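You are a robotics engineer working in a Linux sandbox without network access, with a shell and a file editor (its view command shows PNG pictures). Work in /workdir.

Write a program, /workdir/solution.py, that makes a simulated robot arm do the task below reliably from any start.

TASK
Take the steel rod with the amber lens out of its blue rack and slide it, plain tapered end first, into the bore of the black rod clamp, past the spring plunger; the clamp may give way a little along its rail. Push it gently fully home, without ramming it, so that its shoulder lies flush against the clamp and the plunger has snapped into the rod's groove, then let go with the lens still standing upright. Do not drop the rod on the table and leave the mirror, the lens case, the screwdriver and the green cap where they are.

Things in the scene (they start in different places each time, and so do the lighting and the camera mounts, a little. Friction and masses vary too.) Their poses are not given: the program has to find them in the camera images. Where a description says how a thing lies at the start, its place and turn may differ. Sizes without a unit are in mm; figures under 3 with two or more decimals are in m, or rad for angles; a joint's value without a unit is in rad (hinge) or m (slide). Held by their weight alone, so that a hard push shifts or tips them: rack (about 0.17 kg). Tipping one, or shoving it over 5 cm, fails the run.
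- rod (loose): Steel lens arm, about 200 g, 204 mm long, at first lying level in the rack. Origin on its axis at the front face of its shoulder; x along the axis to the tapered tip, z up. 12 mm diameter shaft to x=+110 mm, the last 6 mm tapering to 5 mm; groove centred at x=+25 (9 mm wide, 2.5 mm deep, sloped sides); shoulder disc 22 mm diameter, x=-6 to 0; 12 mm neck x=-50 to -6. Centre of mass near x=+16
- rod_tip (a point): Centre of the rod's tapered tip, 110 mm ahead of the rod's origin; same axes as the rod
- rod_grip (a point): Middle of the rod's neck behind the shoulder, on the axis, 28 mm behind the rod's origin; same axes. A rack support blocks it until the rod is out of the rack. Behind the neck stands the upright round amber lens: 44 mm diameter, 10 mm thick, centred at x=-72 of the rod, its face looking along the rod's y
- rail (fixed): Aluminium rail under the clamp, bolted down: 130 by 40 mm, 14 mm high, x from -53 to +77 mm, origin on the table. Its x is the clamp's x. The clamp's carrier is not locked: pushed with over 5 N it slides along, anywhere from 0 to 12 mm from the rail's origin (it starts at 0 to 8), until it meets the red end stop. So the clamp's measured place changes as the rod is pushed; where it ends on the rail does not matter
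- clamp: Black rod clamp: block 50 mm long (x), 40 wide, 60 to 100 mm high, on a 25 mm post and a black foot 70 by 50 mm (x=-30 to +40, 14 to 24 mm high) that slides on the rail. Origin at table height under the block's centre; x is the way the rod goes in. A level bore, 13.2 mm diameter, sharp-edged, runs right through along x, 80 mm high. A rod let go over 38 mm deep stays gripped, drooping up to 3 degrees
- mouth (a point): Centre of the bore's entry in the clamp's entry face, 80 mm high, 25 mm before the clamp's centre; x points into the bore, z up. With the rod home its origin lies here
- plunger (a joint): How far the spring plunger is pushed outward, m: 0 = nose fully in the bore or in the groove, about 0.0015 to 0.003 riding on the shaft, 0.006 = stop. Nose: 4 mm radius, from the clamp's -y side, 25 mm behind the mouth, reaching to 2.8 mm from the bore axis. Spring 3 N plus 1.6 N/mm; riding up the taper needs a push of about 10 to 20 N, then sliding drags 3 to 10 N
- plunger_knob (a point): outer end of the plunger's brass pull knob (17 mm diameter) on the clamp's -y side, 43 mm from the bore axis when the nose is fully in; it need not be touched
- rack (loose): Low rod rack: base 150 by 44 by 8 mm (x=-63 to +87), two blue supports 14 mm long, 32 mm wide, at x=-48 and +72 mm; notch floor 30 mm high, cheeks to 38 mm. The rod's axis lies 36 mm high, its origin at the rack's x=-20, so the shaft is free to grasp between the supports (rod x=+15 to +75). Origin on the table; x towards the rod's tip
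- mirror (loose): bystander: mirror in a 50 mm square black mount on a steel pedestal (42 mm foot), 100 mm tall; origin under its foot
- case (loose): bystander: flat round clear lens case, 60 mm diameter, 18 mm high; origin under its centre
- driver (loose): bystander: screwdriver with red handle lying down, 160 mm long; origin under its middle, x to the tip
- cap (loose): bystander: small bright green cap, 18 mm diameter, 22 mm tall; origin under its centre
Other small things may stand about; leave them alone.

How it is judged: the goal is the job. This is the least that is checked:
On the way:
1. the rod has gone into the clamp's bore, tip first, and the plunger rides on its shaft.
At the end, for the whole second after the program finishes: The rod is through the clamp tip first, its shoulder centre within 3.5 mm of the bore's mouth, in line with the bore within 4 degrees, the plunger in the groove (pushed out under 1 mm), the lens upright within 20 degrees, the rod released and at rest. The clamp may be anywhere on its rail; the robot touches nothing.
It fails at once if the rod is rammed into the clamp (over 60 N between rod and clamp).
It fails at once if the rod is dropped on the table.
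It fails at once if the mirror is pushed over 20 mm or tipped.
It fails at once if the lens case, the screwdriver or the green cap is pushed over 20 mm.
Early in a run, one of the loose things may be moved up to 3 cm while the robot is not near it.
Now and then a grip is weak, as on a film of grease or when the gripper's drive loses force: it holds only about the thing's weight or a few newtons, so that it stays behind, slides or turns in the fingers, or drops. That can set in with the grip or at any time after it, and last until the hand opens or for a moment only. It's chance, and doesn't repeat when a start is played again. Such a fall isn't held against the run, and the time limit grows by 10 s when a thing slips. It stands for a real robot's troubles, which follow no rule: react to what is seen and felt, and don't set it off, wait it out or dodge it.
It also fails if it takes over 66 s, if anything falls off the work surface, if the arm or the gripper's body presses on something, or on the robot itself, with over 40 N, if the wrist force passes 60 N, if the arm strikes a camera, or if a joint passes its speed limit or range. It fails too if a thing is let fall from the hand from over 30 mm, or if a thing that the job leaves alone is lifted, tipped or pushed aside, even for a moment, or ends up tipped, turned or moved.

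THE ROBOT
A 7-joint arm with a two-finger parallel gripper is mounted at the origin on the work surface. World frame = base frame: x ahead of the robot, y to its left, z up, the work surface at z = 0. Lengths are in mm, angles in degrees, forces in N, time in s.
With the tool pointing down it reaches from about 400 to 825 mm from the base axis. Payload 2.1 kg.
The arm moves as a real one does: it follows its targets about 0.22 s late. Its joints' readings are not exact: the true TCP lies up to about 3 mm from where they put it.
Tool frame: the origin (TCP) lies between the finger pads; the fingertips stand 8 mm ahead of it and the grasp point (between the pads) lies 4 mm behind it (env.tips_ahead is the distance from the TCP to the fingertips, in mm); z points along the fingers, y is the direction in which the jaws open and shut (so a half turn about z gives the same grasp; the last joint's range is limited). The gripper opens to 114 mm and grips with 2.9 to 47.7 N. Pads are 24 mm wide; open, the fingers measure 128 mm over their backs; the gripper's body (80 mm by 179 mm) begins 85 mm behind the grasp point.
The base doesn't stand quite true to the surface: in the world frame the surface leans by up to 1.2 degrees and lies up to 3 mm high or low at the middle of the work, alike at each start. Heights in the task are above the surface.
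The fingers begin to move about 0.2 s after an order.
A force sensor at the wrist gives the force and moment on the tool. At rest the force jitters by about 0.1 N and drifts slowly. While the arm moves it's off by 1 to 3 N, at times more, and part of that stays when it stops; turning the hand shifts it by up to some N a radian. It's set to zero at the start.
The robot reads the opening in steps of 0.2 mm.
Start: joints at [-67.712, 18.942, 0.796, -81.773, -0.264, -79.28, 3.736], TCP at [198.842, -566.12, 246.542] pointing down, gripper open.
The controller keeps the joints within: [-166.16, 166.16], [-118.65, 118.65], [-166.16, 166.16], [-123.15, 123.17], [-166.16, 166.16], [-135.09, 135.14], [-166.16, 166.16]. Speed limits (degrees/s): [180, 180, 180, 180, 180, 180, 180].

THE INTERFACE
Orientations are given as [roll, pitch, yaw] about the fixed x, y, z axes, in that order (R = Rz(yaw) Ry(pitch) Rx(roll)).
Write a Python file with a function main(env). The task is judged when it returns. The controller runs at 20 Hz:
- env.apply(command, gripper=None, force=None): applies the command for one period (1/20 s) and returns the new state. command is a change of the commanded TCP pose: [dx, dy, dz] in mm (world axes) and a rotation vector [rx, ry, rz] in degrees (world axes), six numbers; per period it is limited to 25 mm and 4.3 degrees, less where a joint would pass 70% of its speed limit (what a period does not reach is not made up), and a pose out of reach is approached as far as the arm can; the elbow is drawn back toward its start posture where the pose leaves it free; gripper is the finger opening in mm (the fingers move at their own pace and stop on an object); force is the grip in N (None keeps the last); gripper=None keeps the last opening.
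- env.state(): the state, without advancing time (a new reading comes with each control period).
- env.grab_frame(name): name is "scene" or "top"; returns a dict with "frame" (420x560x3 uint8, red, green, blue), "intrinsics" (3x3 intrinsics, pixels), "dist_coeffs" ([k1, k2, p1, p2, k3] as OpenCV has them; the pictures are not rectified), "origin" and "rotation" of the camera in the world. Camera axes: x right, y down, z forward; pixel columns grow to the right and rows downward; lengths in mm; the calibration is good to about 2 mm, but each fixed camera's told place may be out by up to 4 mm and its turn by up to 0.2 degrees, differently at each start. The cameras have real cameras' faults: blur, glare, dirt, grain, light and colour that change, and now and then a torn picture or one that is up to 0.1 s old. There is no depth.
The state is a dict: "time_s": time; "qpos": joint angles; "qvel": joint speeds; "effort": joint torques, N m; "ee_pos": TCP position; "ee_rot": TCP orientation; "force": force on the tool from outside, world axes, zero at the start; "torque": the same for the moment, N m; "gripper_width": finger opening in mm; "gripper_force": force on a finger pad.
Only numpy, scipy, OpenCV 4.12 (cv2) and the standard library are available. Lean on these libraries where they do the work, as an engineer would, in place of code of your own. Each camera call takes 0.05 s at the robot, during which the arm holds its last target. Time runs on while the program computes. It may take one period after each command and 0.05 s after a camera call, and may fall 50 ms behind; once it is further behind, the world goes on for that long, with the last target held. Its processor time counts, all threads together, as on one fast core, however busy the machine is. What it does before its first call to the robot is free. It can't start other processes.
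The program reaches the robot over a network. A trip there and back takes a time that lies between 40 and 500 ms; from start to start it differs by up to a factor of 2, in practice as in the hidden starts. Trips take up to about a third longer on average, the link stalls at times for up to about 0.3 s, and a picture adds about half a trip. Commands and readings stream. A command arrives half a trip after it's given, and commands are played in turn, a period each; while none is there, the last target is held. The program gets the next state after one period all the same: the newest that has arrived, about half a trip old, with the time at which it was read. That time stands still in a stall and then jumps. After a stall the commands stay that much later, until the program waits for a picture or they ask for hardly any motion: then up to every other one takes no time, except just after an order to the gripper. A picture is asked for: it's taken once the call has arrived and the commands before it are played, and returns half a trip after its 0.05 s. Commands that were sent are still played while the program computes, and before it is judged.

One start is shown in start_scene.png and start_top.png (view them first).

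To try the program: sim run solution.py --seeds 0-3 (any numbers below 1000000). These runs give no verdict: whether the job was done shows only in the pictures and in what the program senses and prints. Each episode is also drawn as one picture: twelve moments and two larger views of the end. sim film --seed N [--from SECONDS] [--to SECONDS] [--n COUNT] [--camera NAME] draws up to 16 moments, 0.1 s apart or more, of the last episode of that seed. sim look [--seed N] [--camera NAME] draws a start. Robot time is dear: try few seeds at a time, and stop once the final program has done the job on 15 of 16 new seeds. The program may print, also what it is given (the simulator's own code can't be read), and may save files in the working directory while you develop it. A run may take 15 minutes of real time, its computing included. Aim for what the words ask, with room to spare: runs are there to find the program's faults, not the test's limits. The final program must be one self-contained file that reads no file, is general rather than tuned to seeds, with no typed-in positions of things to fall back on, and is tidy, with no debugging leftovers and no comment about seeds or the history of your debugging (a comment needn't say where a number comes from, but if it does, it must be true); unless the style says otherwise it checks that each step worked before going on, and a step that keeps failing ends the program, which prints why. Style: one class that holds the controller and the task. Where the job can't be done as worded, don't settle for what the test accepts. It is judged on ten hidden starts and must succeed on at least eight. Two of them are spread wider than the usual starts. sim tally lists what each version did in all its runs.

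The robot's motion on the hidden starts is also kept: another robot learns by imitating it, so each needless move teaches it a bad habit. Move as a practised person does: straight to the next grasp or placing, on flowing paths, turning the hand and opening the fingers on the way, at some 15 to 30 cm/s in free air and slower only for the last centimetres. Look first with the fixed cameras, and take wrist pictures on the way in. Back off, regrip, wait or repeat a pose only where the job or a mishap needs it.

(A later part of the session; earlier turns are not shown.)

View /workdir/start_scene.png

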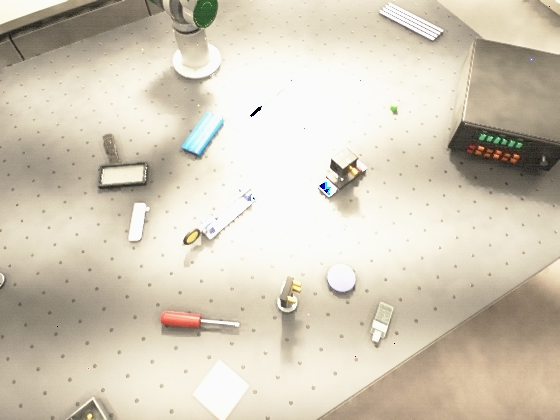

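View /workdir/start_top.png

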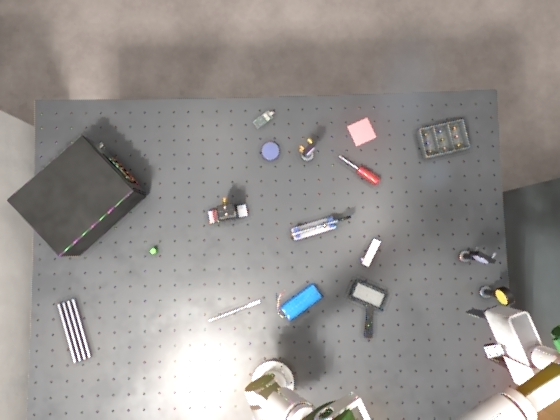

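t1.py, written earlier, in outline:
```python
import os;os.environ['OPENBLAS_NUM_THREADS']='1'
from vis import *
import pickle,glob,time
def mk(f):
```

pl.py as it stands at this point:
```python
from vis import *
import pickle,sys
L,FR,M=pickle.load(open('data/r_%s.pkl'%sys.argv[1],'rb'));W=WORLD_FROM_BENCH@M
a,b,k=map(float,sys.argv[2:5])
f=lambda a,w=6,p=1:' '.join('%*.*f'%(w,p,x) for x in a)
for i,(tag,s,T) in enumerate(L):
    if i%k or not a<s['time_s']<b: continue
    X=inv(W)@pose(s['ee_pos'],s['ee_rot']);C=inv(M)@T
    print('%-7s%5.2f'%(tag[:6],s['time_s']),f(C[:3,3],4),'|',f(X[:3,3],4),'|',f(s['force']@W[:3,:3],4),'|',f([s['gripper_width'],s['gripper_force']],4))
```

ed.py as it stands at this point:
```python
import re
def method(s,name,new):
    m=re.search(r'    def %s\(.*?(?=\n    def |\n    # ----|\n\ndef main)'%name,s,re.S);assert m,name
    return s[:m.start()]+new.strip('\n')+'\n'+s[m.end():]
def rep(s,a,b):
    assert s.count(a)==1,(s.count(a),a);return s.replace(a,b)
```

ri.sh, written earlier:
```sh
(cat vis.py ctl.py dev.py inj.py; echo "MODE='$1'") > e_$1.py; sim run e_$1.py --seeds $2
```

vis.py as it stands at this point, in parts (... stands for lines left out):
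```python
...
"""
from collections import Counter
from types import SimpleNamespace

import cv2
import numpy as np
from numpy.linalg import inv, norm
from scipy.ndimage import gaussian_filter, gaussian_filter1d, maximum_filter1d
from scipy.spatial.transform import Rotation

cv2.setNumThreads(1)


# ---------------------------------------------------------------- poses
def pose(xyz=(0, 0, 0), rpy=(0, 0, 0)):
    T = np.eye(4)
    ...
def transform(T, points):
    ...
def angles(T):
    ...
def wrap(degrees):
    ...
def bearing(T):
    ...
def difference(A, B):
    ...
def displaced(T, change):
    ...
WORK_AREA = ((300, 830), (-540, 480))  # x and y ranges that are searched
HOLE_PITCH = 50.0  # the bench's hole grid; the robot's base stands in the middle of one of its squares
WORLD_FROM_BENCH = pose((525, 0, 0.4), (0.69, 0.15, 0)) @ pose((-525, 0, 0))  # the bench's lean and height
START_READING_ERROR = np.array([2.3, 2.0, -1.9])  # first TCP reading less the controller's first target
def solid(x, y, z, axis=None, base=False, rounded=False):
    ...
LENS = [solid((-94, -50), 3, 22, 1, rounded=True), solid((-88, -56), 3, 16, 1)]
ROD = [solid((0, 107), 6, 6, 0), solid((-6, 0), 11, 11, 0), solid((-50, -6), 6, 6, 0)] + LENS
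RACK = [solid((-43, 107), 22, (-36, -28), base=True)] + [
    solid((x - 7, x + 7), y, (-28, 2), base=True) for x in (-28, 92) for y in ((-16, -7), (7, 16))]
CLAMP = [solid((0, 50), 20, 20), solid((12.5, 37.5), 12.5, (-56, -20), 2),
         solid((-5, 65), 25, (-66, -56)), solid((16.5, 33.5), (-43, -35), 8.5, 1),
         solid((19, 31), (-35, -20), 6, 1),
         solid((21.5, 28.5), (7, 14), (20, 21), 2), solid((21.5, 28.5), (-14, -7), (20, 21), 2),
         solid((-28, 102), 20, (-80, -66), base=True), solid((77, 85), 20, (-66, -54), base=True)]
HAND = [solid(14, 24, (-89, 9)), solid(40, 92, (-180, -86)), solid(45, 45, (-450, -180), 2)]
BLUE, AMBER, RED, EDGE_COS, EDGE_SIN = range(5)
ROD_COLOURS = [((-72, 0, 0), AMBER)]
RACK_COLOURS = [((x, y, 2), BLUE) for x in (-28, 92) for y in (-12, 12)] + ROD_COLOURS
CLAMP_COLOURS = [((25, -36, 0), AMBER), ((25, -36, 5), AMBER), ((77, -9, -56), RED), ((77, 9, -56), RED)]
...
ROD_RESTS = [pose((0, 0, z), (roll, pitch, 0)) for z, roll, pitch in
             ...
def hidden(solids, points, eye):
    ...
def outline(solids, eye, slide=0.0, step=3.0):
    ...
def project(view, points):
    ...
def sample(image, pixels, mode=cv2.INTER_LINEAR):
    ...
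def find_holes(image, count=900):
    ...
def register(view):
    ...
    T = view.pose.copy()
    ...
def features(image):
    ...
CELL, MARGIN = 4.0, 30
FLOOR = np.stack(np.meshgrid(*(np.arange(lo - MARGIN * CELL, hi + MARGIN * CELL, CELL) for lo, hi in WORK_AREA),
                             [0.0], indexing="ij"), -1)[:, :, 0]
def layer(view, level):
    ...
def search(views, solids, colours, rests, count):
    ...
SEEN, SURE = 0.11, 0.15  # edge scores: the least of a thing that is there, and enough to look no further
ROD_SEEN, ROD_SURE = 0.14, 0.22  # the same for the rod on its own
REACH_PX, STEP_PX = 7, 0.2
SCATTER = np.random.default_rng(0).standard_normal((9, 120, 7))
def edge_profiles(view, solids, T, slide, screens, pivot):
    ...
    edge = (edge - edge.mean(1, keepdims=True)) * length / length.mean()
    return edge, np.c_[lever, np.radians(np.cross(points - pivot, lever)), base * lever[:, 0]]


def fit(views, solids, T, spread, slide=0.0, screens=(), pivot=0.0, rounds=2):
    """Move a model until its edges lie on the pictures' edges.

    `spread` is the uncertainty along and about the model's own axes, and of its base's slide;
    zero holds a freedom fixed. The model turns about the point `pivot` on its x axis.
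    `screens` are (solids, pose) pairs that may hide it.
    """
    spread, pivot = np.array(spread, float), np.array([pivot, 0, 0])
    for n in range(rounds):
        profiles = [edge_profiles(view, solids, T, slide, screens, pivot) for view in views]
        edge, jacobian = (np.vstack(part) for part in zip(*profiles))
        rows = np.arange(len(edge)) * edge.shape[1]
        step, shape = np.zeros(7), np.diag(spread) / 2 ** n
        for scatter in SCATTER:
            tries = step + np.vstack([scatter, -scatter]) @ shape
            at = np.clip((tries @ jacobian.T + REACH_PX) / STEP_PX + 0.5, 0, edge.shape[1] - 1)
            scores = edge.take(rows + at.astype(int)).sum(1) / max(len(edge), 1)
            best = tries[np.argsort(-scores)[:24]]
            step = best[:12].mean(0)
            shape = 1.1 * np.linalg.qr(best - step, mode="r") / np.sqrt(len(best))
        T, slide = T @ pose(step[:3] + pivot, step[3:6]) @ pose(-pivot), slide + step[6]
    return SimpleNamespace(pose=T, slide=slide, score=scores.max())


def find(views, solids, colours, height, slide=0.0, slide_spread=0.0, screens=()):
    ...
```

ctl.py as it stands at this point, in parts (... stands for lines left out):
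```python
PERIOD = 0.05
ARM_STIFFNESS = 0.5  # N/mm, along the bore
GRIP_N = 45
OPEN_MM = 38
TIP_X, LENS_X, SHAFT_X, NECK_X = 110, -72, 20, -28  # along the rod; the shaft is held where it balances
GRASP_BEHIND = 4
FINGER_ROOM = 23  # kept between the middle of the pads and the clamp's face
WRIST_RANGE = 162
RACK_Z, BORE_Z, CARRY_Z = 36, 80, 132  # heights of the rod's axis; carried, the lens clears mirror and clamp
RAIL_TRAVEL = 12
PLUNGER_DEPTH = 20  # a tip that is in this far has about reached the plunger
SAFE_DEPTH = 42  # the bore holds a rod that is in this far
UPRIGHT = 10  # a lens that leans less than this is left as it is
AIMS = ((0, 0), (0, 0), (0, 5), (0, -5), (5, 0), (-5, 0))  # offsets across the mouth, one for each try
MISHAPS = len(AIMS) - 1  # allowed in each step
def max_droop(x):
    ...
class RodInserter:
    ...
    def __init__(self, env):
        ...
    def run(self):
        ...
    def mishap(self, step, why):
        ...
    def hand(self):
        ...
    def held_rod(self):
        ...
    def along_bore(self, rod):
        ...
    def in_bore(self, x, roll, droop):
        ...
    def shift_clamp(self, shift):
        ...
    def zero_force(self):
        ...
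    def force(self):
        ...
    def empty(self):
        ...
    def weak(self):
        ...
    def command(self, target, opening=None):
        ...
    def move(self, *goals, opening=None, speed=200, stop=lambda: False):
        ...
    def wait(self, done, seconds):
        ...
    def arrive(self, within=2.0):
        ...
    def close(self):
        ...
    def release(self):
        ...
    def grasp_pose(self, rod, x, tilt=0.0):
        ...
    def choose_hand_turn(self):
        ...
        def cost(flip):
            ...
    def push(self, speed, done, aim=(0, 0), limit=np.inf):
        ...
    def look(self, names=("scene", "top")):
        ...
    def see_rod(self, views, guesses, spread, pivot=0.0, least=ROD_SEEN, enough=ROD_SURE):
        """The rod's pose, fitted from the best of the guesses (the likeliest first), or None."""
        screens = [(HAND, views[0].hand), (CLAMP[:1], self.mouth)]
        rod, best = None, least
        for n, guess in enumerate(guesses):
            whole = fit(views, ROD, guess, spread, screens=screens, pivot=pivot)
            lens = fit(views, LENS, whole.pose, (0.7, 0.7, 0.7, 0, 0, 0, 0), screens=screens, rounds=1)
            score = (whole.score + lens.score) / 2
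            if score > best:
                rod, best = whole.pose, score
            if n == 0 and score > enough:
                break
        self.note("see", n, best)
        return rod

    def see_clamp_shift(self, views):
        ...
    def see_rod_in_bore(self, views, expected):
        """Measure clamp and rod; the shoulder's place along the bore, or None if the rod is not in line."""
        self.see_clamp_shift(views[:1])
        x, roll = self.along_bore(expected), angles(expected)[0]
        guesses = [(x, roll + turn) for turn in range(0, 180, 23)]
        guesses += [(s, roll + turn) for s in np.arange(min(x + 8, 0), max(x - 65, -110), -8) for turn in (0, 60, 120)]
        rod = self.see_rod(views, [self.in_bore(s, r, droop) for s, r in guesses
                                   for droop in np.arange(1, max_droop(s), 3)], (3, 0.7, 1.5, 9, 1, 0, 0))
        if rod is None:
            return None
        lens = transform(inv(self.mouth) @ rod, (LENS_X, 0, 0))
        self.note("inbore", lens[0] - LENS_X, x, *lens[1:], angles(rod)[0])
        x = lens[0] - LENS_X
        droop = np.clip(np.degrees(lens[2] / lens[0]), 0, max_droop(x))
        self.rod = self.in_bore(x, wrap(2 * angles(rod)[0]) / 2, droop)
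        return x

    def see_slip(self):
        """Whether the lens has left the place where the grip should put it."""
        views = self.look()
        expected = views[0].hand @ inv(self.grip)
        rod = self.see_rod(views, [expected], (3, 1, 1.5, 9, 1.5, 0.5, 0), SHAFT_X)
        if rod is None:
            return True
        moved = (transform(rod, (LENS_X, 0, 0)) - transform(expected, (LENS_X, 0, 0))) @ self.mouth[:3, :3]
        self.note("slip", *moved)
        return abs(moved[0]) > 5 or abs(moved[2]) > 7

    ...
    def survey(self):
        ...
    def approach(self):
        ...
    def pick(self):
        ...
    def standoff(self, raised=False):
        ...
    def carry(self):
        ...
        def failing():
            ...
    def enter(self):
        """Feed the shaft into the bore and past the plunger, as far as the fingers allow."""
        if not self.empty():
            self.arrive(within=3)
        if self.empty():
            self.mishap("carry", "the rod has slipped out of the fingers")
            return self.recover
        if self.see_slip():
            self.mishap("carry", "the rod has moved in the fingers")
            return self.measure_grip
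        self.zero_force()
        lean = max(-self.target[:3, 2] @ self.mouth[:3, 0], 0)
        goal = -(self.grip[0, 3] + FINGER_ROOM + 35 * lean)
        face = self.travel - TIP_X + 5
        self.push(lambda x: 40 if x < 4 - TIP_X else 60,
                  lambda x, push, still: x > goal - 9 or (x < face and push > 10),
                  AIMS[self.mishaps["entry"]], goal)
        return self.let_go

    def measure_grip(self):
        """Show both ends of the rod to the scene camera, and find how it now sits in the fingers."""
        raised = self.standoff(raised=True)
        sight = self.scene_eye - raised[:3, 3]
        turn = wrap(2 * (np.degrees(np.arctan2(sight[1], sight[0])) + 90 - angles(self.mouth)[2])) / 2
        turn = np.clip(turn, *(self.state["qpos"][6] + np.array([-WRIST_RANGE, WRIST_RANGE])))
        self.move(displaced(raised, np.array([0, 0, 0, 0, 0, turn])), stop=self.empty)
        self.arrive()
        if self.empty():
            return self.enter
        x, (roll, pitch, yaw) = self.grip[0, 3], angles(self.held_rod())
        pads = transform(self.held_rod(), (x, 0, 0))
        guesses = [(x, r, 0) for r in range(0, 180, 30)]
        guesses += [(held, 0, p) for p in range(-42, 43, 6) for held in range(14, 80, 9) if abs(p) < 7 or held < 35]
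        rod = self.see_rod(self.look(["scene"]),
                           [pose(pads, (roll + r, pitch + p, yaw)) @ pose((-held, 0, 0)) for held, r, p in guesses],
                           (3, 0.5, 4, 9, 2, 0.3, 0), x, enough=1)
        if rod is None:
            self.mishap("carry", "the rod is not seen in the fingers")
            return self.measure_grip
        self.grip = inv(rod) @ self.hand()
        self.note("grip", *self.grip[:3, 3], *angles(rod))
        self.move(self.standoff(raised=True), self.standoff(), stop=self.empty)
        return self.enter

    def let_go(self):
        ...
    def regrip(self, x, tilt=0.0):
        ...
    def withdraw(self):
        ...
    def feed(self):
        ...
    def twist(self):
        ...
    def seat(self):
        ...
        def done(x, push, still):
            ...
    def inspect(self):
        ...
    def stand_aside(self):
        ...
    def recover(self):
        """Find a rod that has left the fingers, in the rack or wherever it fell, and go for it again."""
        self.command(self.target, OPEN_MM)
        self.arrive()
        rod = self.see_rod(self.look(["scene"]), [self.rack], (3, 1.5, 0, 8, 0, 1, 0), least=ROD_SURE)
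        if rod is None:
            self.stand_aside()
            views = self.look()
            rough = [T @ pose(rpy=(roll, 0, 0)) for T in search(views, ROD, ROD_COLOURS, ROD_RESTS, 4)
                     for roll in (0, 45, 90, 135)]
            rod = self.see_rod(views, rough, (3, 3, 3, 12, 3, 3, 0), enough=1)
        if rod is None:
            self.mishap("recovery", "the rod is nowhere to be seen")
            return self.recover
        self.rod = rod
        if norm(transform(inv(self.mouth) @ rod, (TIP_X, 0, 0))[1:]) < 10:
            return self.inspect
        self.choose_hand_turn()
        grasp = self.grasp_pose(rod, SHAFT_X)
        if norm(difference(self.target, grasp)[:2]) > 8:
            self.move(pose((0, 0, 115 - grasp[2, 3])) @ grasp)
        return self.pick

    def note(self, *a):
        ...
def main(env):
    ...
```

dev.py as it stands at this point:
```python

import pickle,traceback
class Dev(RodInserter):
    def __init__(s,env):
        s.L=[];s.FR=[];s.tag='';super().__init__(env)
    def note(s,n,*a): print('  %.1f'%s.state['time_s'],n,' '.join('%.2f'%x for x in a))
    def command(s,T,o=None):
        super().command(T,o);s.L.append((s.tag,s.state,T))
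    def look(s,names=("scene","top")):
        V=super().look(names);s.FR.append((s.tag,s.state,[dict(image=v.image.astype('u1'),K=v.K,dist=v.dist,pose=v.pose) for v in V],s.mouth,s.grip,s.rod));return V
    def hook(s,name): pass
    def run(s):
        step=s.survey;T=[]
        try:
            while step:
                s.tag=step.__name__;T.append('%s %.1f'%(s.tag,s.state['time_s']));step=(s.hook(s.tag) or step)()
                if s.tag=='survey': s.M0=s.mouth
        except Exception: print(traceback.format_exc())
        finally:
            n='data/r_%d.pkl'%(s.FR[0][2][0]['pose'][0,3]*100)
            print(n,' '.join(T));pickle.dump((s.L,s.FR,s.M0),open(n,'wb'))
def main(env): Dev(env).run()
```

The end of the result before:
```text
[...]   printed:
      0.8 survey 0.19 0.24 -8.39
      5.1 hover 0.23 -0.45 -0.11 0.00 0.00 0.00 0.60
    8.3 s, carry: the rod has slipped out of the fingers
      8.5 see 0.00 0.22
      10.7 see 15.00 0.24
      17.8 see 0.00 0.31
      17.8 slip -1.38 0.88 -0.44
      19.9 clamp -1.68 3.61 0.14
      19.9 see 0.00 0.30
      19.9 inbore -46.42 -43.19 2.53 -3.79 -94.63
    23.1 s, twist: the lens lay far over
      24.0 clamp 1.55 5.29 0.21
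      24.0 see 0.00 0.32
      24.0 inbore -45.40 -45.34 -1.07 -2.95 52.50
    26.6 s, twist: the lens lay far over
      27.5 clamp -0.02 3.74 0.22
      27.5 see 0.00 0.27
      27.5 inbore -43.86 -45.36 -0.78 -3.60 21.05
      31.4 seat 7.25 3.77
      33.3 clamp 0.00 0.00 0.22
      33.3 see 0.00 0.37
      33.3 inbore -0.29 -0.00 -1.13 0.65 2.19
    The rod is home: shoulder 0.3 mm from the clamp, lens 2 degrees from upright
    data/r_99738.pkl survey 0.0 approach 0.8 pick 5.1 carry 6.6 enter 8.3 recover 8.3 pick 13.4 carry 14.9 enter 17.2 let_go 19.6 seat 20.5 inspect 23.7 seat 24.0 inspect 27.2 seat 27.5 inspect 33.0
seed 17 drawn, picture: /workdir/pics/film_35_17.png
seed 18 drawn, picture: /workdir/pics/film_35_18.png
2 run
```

```bash
cd /workdir; cat > t6.py <<'E'
from t1 import *
L,FR,M=pickle.load(open('data/r_97081.pkl','rb'));out=[]
for i,(tag,s,V,mouth,grip,rod) in enumerate(FR[:9]):
    if i<3: continue
    H=inv(WORLD_FROM_BENCH)@pose(s['ee_pos'],s['ee_rot'])
    T=FR[i+1][5] if tag=='recover' else H@inv(grip)
    print(tag,T[:3,3],angles(T),s['gripper_width'],s['gripper_force'],s['qpos'],transform(inv(grip),(20,0,0)))
    for v in V[:2 if i<5 else 1]:
        out.append(draw(SimpleNamespace(**v),ROD,SimpleNamespace(pose=T,slide=0),56,(0,0,0),480))
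cv2.imwrite('o.png',np.vstack([np.hstack(out[:4]),np.hstack(out[4:8])]))
E
python3 t6.py; python3 pl.py 97081 13.5 23.6 5;echo; python3 pl.py 97399 9.4 13 3;echo; python3 pl.py 97399 19.5 23.4 2
```

View /workdir/o.png

```text
recover [ 517.04 -161.51    1.21] [53.13  7.29 59.71] 38.076 0.0 [  7.32  23.53  10.61 -78.37  -3.82 -78.42  86.85] [ 0.  0. -4.]
enter [570.28  -7.43  80.38] [53.17  0.24 84.27] 10.855 44.999712002418164 [  2.98  22.26   2.03 -97.92  -0.34 -60.01 100.75] [-0.   -0.   12.33]
let_go [570.49  14.17  80.43] [53.56  1.81 83.61] 10.855 45.01140089962064 [  6.86  22.98   0.91 -97.09  -1.49 -60.85 104.82] [-0.   -0.   12.33]
measure_grip [559.45  -8.   131.64] [53.18  0.22 52.86] 10.855 44.99813033679857 [  7.58  20.53  -4.58 -93.53   2.36 -66.3  129.46] [-0.   -0.   12.33]
enter [571.21  -0.09  80.7 ] [66.39  0.26 84.38] 10.855 44.998393679443325 [  7.24  23.35   0.72 -95.74  -4.37 -61.87 102.97] [ 2.09  8.73 19.74]
measure_grip [558.54  -2.68 131.47] [66.47  0.3  51.91] 10.855 44.99782145539939 [  9.24  22.78  -4.31 -89.75  -0.95 -70.54 130.97] [ 2.09  8.73 19.74]
pick   13.68 -261.4 29.0 -33.0 | -261.1 28.3  7.1 |  0.0 -0.6  0.8 | 38.1  0.0
pick   13.93 -261.4 29.0 -64.9 | -261.4 28.6 -33.1 | -0.1 -0.6 -0.3 | 38.1  0.0
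pick   14.18 -261.4 29.0 -69.1 | -261.5 28.9 -61.9 |  0.1 -0.2 -0.2 | 38.1  0.0
pick   14.43 -261.4 29.0 -69.1 | -261.7 28.6 -68.0 |  0.0 -0.2 -0.1 | 37.7  0.0
pick   14.68 -261.4 29.0 -69.1 | -261.7 28.6 -68.8 | -0.0 -0.4  0.8 | 10.9 45.0
carry  14.93 -261.4 29.0 -47.0 | -261.7 28.6 -68.9 |  0.3 -0.6  2.0 | 10.9 45.0
carry  15.18 -258.8 28.5  4.4 | -261.3 32.5 -62.7 | -0.1  0.3 -2.5 | 10.9 45.0
carry  15.43 -223.9 21.6 50.9 | -261.3 30.1 -23.3 | -0.4 -0.5 -1.2 | 10.9 45.0
carry  15.68 -167.4 10.5 63.4 | -248.1 26.5 26.9 | -1.0  0.1 -1.7 | 10.9 45.0
carry  15.93 -120.6  1.8 53.9 | -200.4 16.4 56.8 |  0.3 -0.6 -2.4 | 10.9 45.0
carry  16.18 -104.4  0.0 22.9 | -146.6  6.7 60.6 |  0.3  0.7 -1.1 | 10.9 45.0
enter  16.43 -102.0  0.0 12.3 | -113.1 -1.4 40.9 |  1.0 -0.7 -1.1 | 10.9 45.0
enter  16.68 -102.0  0.0 12.3 | -103.4 -0.4 17.3 |  0.4 -0.2 -1.7 | 10.9 45.0
enter  17.30 -96.0 -0.0 12.3 | -102.3 -0.2 12.5 | -0.1 -0.2 -1.4 | 10.9 45.0
enter  17.54 -86.1 -0.0 12.3 | -96.2  0.7 11.6 |  0.6 -0.2 -1.6 | 10.9 45.0
enter  17.80 -76.3 -0.1 12.3 | -91.4  2.5 11.6 | -1.2 -0.9 -1.8 | 10.9 45.0
enter  18.05 -67.5 -0.1 12.2 | -86.9  1.0 12.2 | -5.6  0.1 -2.1 | 10.9 45.0
enter  18.30 -56.8  0.0 12.2 | -80.7  0.9 12.1 | -9.2  1.0 -1.4 | 10.9 45.0
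let_go 18.78 -66.5  0.0 12.2 | -80.4  1.3 12.1 | -15.0  1.6 -0.5 | 10.9 45.0
let_go 19.03 -91.6  0.0 12.3 | -80.8 -0.0 11.7 | -5.5  0.6 -1.8 | 10.9 45.0
measur 19.28 -95.7  0.0 16.3 | -82.4 -0.4 11.4 | -0.1  0.3 -1.2 | 10.9 45.0
measur 19.53 -100.3  0.0 36.3 | -93.3  0.0 16.4 | -0.5 -0.2 -2.3 | 10.9 45.0
measur 19.78 -105.3  0.0 57.9 | -99.7  1.1 34.8 |  0.4  0.0 -2.0 | 10.9 45.0
measur 20.03 -106.8  0.0 64.3 | -104.2 -0.2 54.5 |  0.2  0.3 -1.9 | 10.9 45.0
measur 20.28 -106.8  0.0 64.3 | -106.0  0.1 62.1 |  0.1 -0.8 -0.9 | 10.9 45.0
measur 21.89 -106.5 -0.6 64.8 | -107.1 -0.3 64.5 |  0.4 -0.6 -1.7 | 10.9 45.0
measur 22.14 -105.1 -3.7 67.4 | -106.9 -1.1 65.2 |  0.3 -0.5 -1.8 | 10.9 45.0
measur 22.40 -102.6 -7.2 66.5 | -105.3 -4.1 67.9 | -0.2  0.4 -1.7 | 10.9 45.0
measur 22.64 -95.3 -8.6 38.6 | -102.1 -8.8 68.2 |  0.5 -0.6 -1.1 | 10.9 45.0
measur 22.90 -90.9 -8.6 19.5 | -96.3 -10.9 42.1 |  0.2  0.7 -1.9 | 10.9 45.0
enter  23.15 -90.9 -8.6 19.5 | -91.0 -9.2 22.9 | -0.2 -0.4 -1.9 | 10.9 45.0

enter   9.51 -60.1  0.0 -4.1 | -83.4  0.3 -4.1 | -7.5  0.6 -1.8 | 10.7 45.0
enter   9.66 -53.2  0.1 -4.1 | -76.7  0.1 -4.4 | -9.9  0.4 -2.2 | 10.7 45.0
enter   9.81 -48.0  0.2 -4.1 | -76.3  0.8 -5.0 | -16.5  0.1 -1.5 | 10.9 45.0
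enter   9.96 -44.7  0.3 -4.1 | -75.9  1.3 -5.6 | -21.0  0.5 -1.5 | 10.9 45.0
enter  10.11 -42.4  0.4 -4.1 | -75.6  1.8 -6.1 | -24.5  0.6 -1.4 | 10.9 45.0
enter  10.26 -40.2  0.6 -4.0 | -75.4  2.1 -6.4 | -26.3  0.4 -1.9 | 10.9 45.0
enter  10.41 -37.9  0.7 -4.1 | -75.2  2.4 -6.7 | -28.3  0.5 -2.8 | 10.9 45.0
enter  10.56 -35.7  0.9 -4.1 | -75.0  2.9 -7.1 | -29.8  0.7 -3.2 | 10.9 45.0
enter  10.71 -33.4  1.0 -4.2 | -74.8  3.5 -7.5 | -31.6  0.7 -3.6 | 10.9 45.0
let_go 12.32 -32.5  1.1 -4.3 | -74.2  4.4 -8.6 | -35.1  0.7 -4.9 | 10.9 45.0
let_go 12.47 -40.4  1.0 -4.3 | -74.2  4.4 -8.6 | -34.7  0.7 -5.0 | 10.9 45.0
let_go 12.62 -55.4  0.7 -4.2 | -74.4  3.9 -8.5 | -30.5  0.6 -4.5 | 10.9 45.0
let_go 12.77 -72.9  0.4 -4.1 | -74.8  2.2 -7.9 | -22.6  0.6 -6.0 | 10.9 45.0
let_go 12.92 -87.4  0.1 -4.0 | -75.0 -0.1 -6.1 | -9.4  0.6 -3.4 | 10.9 45.0

seat   19.60 -77.3 -0.0 -4.0 | -61.1 -0.1 -3.0 |  0.2 -0.1 -0.4 | 38.1  0.0
seat   19.70 -77.3 -0.0 -4.0 | -72.2 -1.1 -3.0 | -0.4  0.1  0.2 | 38.1  0.0
seat   19.80 -77.3 -0.0 -4.0 | -79.7 -0.9 -2.8 | -0.8  0.0  0.7 | 38.1  0.0
seat   19.90 -77.3 -0.0 -4.0 | -79.0  0.3 -3.2 | -0.5 -0.0  0.1 | 38.1  0.0
seat   20.00 -77.3 -0.0 -4.0 | -75.7 -0.2 -3.5 | -0.1 -0.2  0.6 | 35.7  0.0
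seat   20.10 -77.3 -0.0 -4.0 | -76.6 -1.3 -3.7 |  0.0 -0.3  0.1 | 24.4  0.0
seat   20.20 -77.3 -0.0 -4.0 | -76.5 -0.9 -3.8 | -0.3 -0.1 -0.1 | 11.4 26.4
seat   20.30 -71.9  0.0 -4.0 | -76.6 -0.5 -3.9 | -0.2 -0.3  0.2 | 11.0 45.0
seat   20.40 -66.5  0.0 -4.0 | -76.6 -0.4 -3.9 |  0.1 -0.5 -0.0 | 11.0 45.0
seat   20.50 -61.0 -0.0 -4.0 | -76.5  0.0 -3.9 | -1.3 -0.7  0.6 | 11.0 45.0
seat   20.60 -55.8 -0.0 -4.0 | -76.5  0.3 -3.6 | -1.6 -1.2  0.7 | 11.0 45.0
seat   20.70 -50.7 -0.1 -4.0 | -73.8  0.4 -3.5 | -4.5  0.4  1.1 | 11.0 45.0
seat   20.80 -46.2 -0.1 -3.9 | -66.5  0.2 -3.6 | -5.0 -0.5  1.6 | 11.0 45.0
seat   20.90 -41.6 -0.1 -3.9 | -59.0 -0.0 -3.6 | -5.4 -0.4  2.3 | 11.0 45.0
seat   21.00 -37.2 -0.1 -3.8 | -52.2 -0.2 -3.6 | -4.6 -0.3  2.5 | 11.0 45.0
seat   21.10 -32.6 -0.1 -3.7 | -46.0 -0.2 -3.6 | -4.8 -0.2  1.6 | 11.0 45.0
seat   21.20 -28.0 -0.1 -3.5 | -40.7 -0.3 -3.6 | -5.4 -0.3  3.4 | 11.0 45.0
seat   21.30 -23.6 -0.0 -3.4 | -35.7 -0.4 -3.3 | -5.0  0.5  4.4 | 11.0 45.0
seat   21.40 -21.3  0.0 -3.2 | -30.9 -0.4 -3.2 | -5.0  0.7  4.5 | 11.0 45.0
seat   21.50 -18.9  0.1 -3.0 | -24.4 -0.4 -3.1 | -1.0  0.2  2.6 | 11.0 45.0
seat   21.60 -16.2  0.2 -2.8 | -21.4 -0.6 -2.8 | -2.3 -0.1  3.1 | 11.0 45.0
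seat   21.70 -13.7  0.2 -2.5 | -21.4 -0.5 -2.8 | -5.4 -0.3  4.0 | 11.0 45.0
seat   21.80 -11.6  0.2 -2.3 | -21.3 -0.4 -2.7 | -7.9 -0.3  4.6 | 11.0 45.0
seat   21.90 -9.6  0.2 -2.1 | -21.2 -0.4 -2.7 | -9.8 -0.1  5.2 | 11.0 45.0
seat   22.00 -18.3 -0.0 -1.7 | -21.1 -0.4 -2.6 | -12.0 -0.3  5.8 | 11.0 45.0
seat   22.10 -28.0 -0.2 -1.5 | -21.1 -0.3 -2.5 | -13.2 -0.2  6.0 | 11.0 45.0
seat   22.20 -28.0 -0.2 -1.5 | -21.2 -0.5 -2.5 | -7.7  1.0  3.6 | 11.0 45.0
seat   22.30 -28.0 -0.2 -1.5 | -21.4 -0.6 -2.5 | -3.1  0.5  1.4 | 11.0 45.0
seat   22.40 -28.0 -0.2 -1.5 | -20.7 -0.7 -2.5 | -1.6 -1.4  0.6 | 13.4  0.0
seat   22.50 -28.0 -0.2 -1.5 | -15.8  0.6 -2.4 |  2.1  0.4  0.5 | 24.7  0.0
seat   22.60 -28.0 -0.2  2.1 | -20.9 -0.6 -1.9 | -0.9 -1.0  0.1 | 35.6  0.0
seat   22.70 -28.0 -0.2 12.4 | -24.6  0.5 -1.4 | -0.5 -0.2 -0.1 | 37.7  0.0
seat   22.80 -28.0 -0.2 27.7 | -26.6  1.4  0.6 |  0.2 -0.1  0.0 | 37.9  0.0
seat   22.90 -28.0 -0.2 45.5 | -28.0  2.8  7.1 |  0.3 -0.5 -0.0 | 38.1  0.0
seat   23.00 -28.0 -0.2 63.0 | -28.3  1.7 19.6 |  0.3 -0.1  0.2 | 38.1  0.0
seat   23.10 -28.0 -0.2 77.4 | -27.9  0.1 35.0 | -0.3 -0.0  0.3 | 38.1  0.0
seat   23.20 -28.0 -0.2 86.3 | -27.9 -0.6 51.4 |  0.3 -0.3  0.1 | 38.1  0.0
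seat   23.30 -28.0 -0.2 88.5 | -28.0 -0.8 66.3 |  0.1  0.5 -0.7 | 38.1  0.0
```

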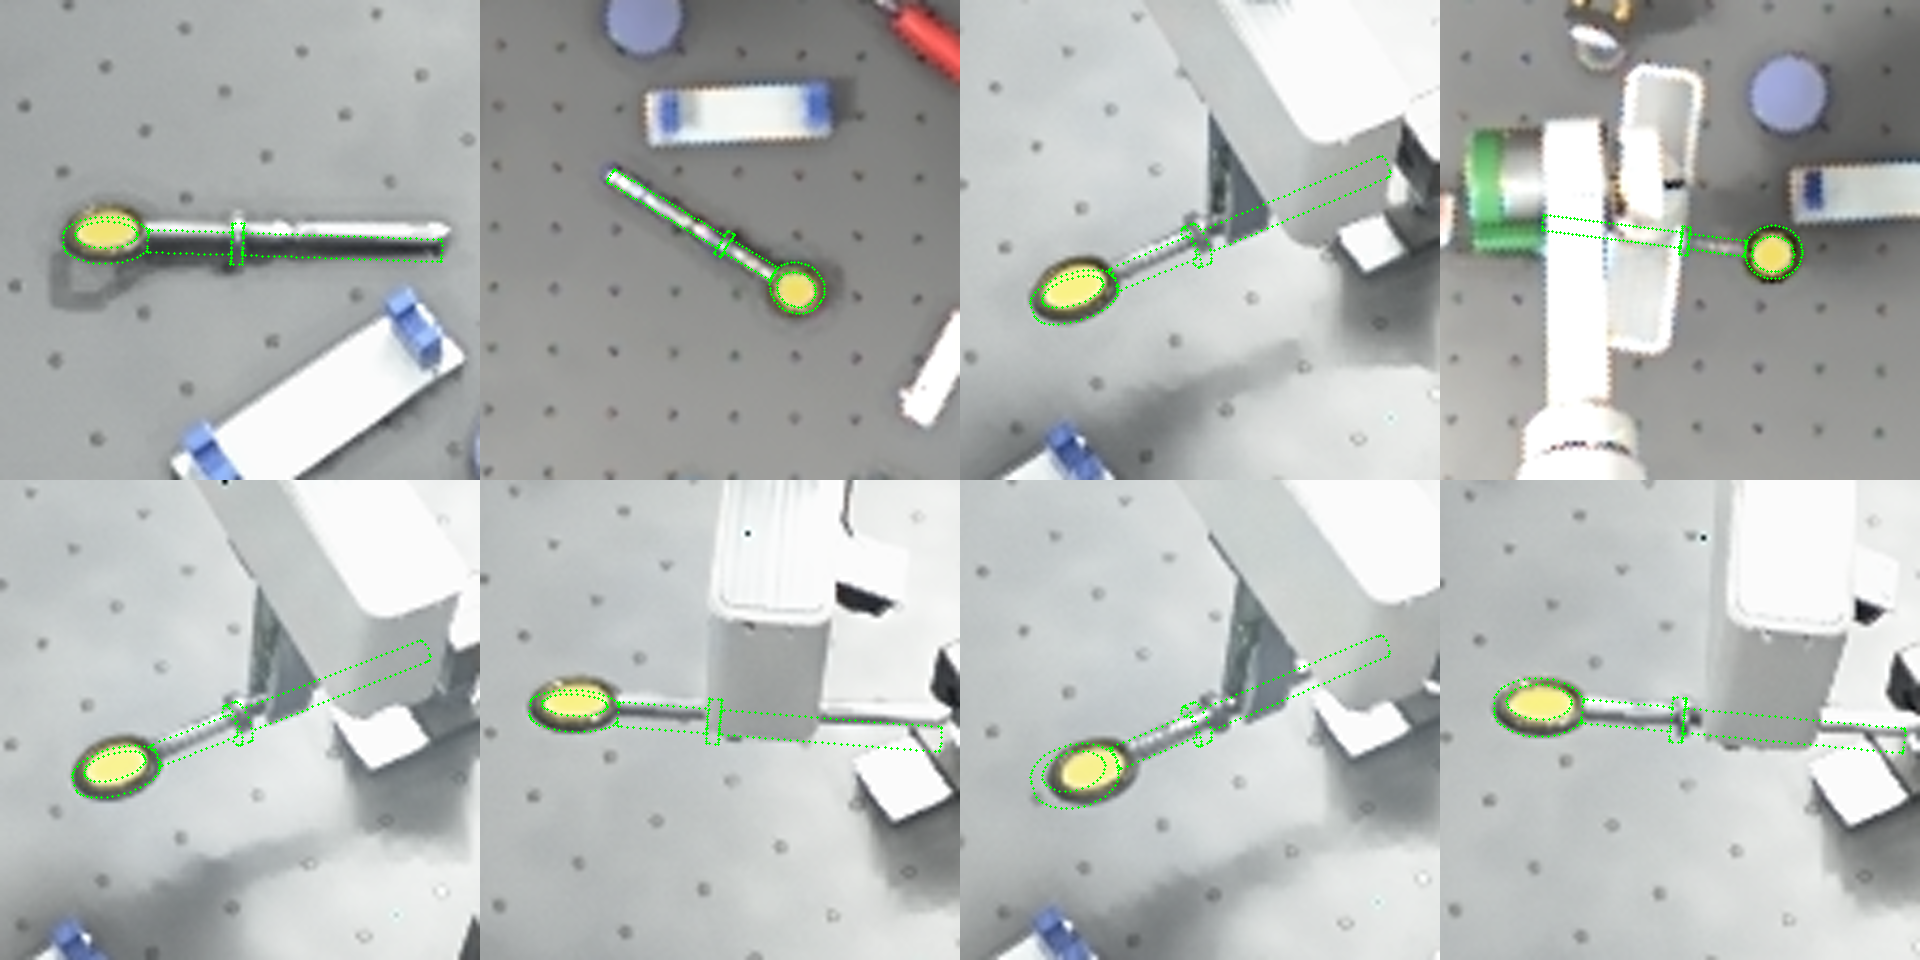

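```bash
cd /workdir; python3 - <<'E'
from ed import *
v=open('vis.py').read()
v=rep(v,"        step, shape = np.zeros(7), np.diag(spread) / 2 ** n\n","""        roll = pose(rpy=(angles(T)[0], 0, 0))[:3, :3]
        step, shape = np.zeros(7), np.diag(spread / 2 ** n) @ block_diag(roll, roll, 1)
""")
v=rep(v,"from scipy.ndimage","from scipy.linalg import block_diag\nfrom scipy.ndimage")
v=rep(v,"""along and about the model's own axes, and of its base's slide;
    zero holds a freedom fixed. The model turns about the point `pivot` on its x axis.""","""along and about the model's axes (taken without its roll), and of its
    base's slide; zero holds a freedom fixed. The model turns about the point `pivot` on its x axis.""")
open('vis.py','w').write(v)
s=open('ctl.py').read()
s=rep(s,'''first), or None."""''','''first), or None.

        `spread` is one for all guesses or one for each.
        """''')
s=rep(s,"""        for n, guess in enumerate(guesses):
            whole = fit(views, ROD, guess, spread, screens""","""        for n, freedom in enumerate(np.broadcast_to(spread, (len(guesses), 7))):
            whole = fit(views, ROD, guesses[n], freedom, screens""")
s=rep(s,"            if score > best:","""            heights = transform(whole.pose, [(x, 0, 0) for x in (LENS_X, 0, TIP_X)])[:, 2]
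            if score > best and all(heights > (3, 9, 4)):  # a fit sunk into the bench is the rod's shadow""")
s=rep(s,"if n == 0 and score > enough","if n == 0 and rod is not None and score > enough")
s=rep(s,"(3, 0.5, 4, 9, 2, 0.3, 0)","(3, 0, 4, 9, 2, 0, 0)")
s=rep(s,"(3, 1, 1.5, 9, 1.5, 0.5, 0), SHAFT_X)","""(3, 1, 1.5, 9, 1.5, 0.5, 0), SHAFT_X,
                           least=ROD_SEEN if self.mishaps["hold"] else ROD_SURE)""")
s=rep(s,'"carry", "the rod has moved','"hold", "the rod has moved');s=rep(s,'"carry", "the rod is not seen','"hold", "the rod is not seen')
s=rep(s,"TIP_X + 5\n","TIP_X + 10  # a hard stop before this is the clamp's face, not the plunger\n")
s=rep(s,"lens[0]), 0, max_droop(x))","lens[0]), max_droop(0), max_droop(x))")
s=rep(s,"""            rod = self.see_rod(views, rough, (3, 3, 3, 12, 3, 3, 0), enough=1)""","""            on_bench = [T for T in rough if T[2, 3] < 20]
            spreads = [(3, 3, 3, 12, 3, 3, 0)] * len(rough) + [(3, 3, 0, 12, 0, 3, 0)] * len(on_bench)
            rod = self.see_rod(views, rough + on_bench, spreads, enough=1)""")
open('ctl.py','w').write(s)
E
cat > t7.py <<'E'
from t1 import *
exec(open('ctl.py').read())
class R(RodInserter):
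    def __init__(s): pass
    def note(s,*a): print(a)
for n in(97081,99738,99150):
    L,FR,M=pickle.load(open('data/r_%d.pkl'%n,'rb'))
    for i,(tag,s,V,mouth,grip,rod) in enumerate(FR):
        if tag=='recover' and len(V)==2:
            H=inv(WORLD_FROM_BENCH)@pose(s['ee_pos'],s['ee_rot'])
            views=[SimpleNamespace(**{**v,'image':v['image'].astype('f4')},layers={},hand=H) for v in V];r=R();r.mouth=mouth
            rough=[T @ pose(rpy=(roll, 0, 0)) for T in search(views, ROD, ROD_COLOURS, ROD_RESTS, 4) for roll in (0, 45, 90, 135)]
            print([np.r_[T[:3,3],angles(T)].round() for T in rough[::4]])
            ob=[T for T in rough if T[2,3]<20]
            T=r.see_rod(views,rough+ob,[(3,3,3,12,3,3,0)]*len(rough)+[(3,3,0,12,0,3,0)]*len(ob),enough=1);print(T[:3,3],angles(T),'was',FR[i+1][5][:3,3],angles(FR[i+1][5]))
E
python3 t7.py; sh ri.sh drop2 17; sh ri.sh drop2 19-20; sh ri.sh moved 15
```

```text
[array([ 512., -164.,   11.,   68.,    3.,   60.]), array([ 528., -164.,   16.,   -0.,    5.,   60.]), array([ 520., -148.,   16.,   -0.,    5.,   60.]), array([ 496., -156.,   24.,   90.,  -12.,   72.])]
('see', 27, np.float64(0.23527231724703984))
[ 517.03 -159.79   11.4 ] [61.59  3.58 60.17] was [ 517.04 -161.51    1.21] [53.13  7.29 59.71]
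[array([ 580., -220.,   24.,   90.,  -12.,   90.]), array([ 608., -228.,   11.,  -68.,    3.,   66.]), array([ 564., -224.,   24.,   90.,  -12.,  108.]), array([ 548., -232.,   24.,   90.,  -12.,  120.])]
('see', 19, np.float64(0.24135157873168292))
[ 581.7  -220.74   16.37] [87.78 -5.81 89.62] was [ 584.91 -220.67   22.7 ] [-93.51 -10.56  87.11]
[array([504.,  84.,  11., -68.,   3.,  90.]), array([520.,  84.,  24.,  90., -12.,  84.]), array([532., -52.,  24.,  90., -12., -72.]), array([516.,  64.,  38.,   0.,   0.,  90.])]
('see', 19, np.float64(0.2433737142493492))
[503.09  83.17  12.11] [122.6   -4.2   89.32] was [503.09  83.36  12.39] [-56.7   -3.5   89.26]
seed 17: ran (29.72 s, 2.3 s of it while the program computed)
  peaks (forces smoothed over 0.04 s; joint_speed as a share of its limit): {'wrist_N': 12.89, 'joint_speed': 0.46}
  printed:
      0.2 survey 0.22 0.24 -2.90
      4.0 hover 0.25 -0.34 0.10 0.00 0.00 0.00 0.41
    7.1 s, carry: the rod has slipped out of the fingers
      7.3 see 0.00 0.22
      9.4 see 27.00 0.25
      16.6 see 0.00 0.36
      16.6 slip 0.76 1.78 -1.45
      18.6 clamp 1.59 9.10 0.20
      18.6 see 0.00 0.33
      18.6 inbore -49.41 -46.68 1.81 -3.51 64.35
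    21.9 s, twist: the lens lay far over
      22.7 clamp -1.03 7.50 0.14
      22.7 see 0.00 0.33
      22.7 inbore -44.54 -44.86 -2.35 -1.34 12.09
      26.6 seat 8.84 8.53
      28.3 clamp 0.00 0.00 0.23
      28.3 see 0.00 0.30
      28.3 inbore 0.15 0.00 -0.51 -2.74 5.13
    The rod is home: shoulder 0.0 mm from the clamp, lens 5 degrees from upright
    data/r_97081.pkl survey 0.0 approach 0.2 pick 4.0 carry 5.4 enter 7.1 recover 7.1 pick 12.7 carry 14.2 enter 15.9 let_go 18.4 seat 19.1 inspect 22.4 seat 22.7 inspect 28.1
seed 17 drawn, picture: /workdir/pics/film_36_17.png
1 run
seed 19: ran (37.6 s, 7.47 s of it while the program computed)
  peaks (forces smoothed over 0.04 s; joint_speed as a share of its limit): {'wrist_N': 16.65, 'joint_speed': 0.6}
  printed:
      0.7 survey 0.25 0.27 -2.94
      4.1 hover 0.23 0.47 -0.01 0.00 0.00 0.00 -0.21
    7.2 s, carry: the rod has slipped out of the fingers
      7.4 see 0.00 0.22
      9.2 see 23.00 0.19
      17.2 see 0.00 0.22
    17.2 s, hold: the rod has moved in the fingers
      18.4 see 65.00 0.20
      18.4 grip 16.01 11.35 -5.29 -65.92 -30.11 53.22
      21.1 see 0.00 0.30
      21.1 slip -1.01 0.64 1.48
      22.9 clamp -1.45 9.06 0.22
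      22.9 see 61.00 0.25
      22.9 inbore -64.00 -57.80 1.52 -1.65 86.71
    27.9 s, twist: the lens lay far over
      28.6 clamp 1.20 10.51 0.23
      28.6 see 0.00 0.26
      28.6 inbore -61.25 -63.64 -0.77 1.25 37.67
      33.5 seat 9.32 9.31
      35.2 clamp 0.00 0.00 0.26
      35.2 see 34.00 0.27
      35.2 inbore 0.22 0.00 1.11 -3.39 14.81
    The rod is home: shoulder 0.0 mm from the clamp, lens 15 degrees from upright
    data/r_100096.pkl survey 0.0 approach 0.7 pick 4.1 carry 5.5 enter 7.2 recover 7.2 pick 12.7 carry 14.3 enter 16.7 measure_grip 17.2 enter 20.6 let_go 22.6 seat 25.2 inspect 28.4 seat 28.6 inspect 35.0
seed 20: ran (38.65 s, 3.34 s of it while the program computed)
  peaks (forces smoothed over 0.04 s; joint_speed as a share of its limit): {'wrist_N': 12.12, 'joint_speed': 0.49}
  printed:
      0.6 survey 0.23 0.24 -3.40
      4.2 hover 0.23 -0.14 -0.27 0.00 0.00 0.00 0.06
    7.4 s, carry: the rod has slipped out of the fingers
      7.5 see 0.00 0.22
      9.5 see 19.00 0.23
      16.0 see 0.00 0.26
      16.0 slip -0.83 2.46 -8.94
    16.0 s, hold: the rod has moved in the fingers
      17.5 see 65.00 0.32
      17.5 grip 19.87 -11.26 -2.40 75.95 -8.05 62.73
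      19.9 see 0.00 0.29
      19.9 slip -0.63 1.92 -3.92
      22.0 clamp 5.09 8.60 0.00
      22.0 see 0.00 0.28
      22.0 inbore -53.33 -51.47 3.67 -4.84 80.08
    25.4 s, twist: the lens lay far over
      26.2 clamp 8.60 8.60 0.19
      26.2 see 0.00 0.22
      26.2 inbore -57.01 -57.31 1.52 -4.67 26.19
      30.5 seat -0.24 0.00
      32.3 clamp 0.00 0.00 0.15
      32.3 see 0.00 0.24
      32.3 inbore 0.60 -0.24 -0.98 -2.65 16.21
    32.3 s, inspection: shoulder 0.0 mm from the clamp, lens 16 degrees from upright
      35.3 seat 0.77 0.00
      37.1 clamp 0.00 0.00 0.15
      37.1 see 0.00 0.23
      37.1 inbore 1.58 0.00 1.05 -4.60 3.00
    The rod is home: shoulder 0.0 mm from the clamp, lens 3 degrees from upright
    data/r_96837.pkl survey 0.0 approach 0.6 pick 4.2 carry 5.7 enter 7.4 recover 7.4 pick 12.2 carry 13.8 enter 15.4 measure_grip 16.0 enter 19.3 let_go 21.7 seat 22.6 inspect 25.9 seat 26.2 inspect 32.0 seat 32.3 inspect 36.9
seed 19 drawn, picture: /workdir/pics/film_38_19.png
seed 20 drawn, picture: /workdir/pics/film_38_20.png
2 run
seed 15: ran (26.43 s, 3.11 s of it while the program computed)
  peaks (forces smoothed over 0.04 s; joint_speed as a share of its limit): {'wrist_N': 18.23, 'joint_speed': 0.43}
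  printed:
      0.2 survey 0.24 0.29 -4.18
      3.2 hover 0.08 9.30 -2.71 0.00 0.00 0.00 -3.58
    3.2 s, approach: the rack has been moved
      4.0 hover 0.24 -0.23 -0.19 0.00 0.00 0.00 0.09
      8.1 see 0.00 0.22
    8.1 s, hold: the rod has moved in the fingers
      9.1 see 65.00 0.28
      9.1 grip 21.96 0.13 -1.04 -0.27 -13.08 63.36
      11.3 see 0.00 0.22
      11.3 slip -2.05 1.30 -4.88
      12.7 clamp 7.81 7.82 0.20
      12.7 see 0.00 0.28
      12.7 inbore -108.71 -107.05 3.60 -12.64 8.88
    12.7 s, entry: the tip has not gone into the bore
      14.4 see 65.00 0.26
      14.4 grip 22.75 0.07 -1.67 0.86 -10.38 62.61
      17.5 see 0.00 0.32
      17.5 slip -1.24 2.64 -1.86
      19.3 clamp -0.51 0.01 0.21
      19.3 see 0.00 0.31
      19.3 inbore -65.69 -61.66 1.77 -0.45 -1.56
      23.3 seat 6.36 0.52
      25.1 clamp -0.25 0.00 0.24
      25.1 see 0.00 0.29
      25.1 inbore -0.58 0.25 0.37 -1.74 -3.65
    The rod is home: shoulder 0.6 mm from the clamp, lens 4 degrees from upright
    data/r_97399.pkl survey 0.0 approach 0.2 approach 3.2 pick 4.0 carry 5.8 enter 7.5 measure_grip 8.1 enter 10.7 let_go 12.5 measure_grip 13.3 enter 17.0 let_go 19.1 seat 19.9 inspect 24.8
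seed 15 drawn, picture: /workdir/pics/film_39_15.png
1 run
```

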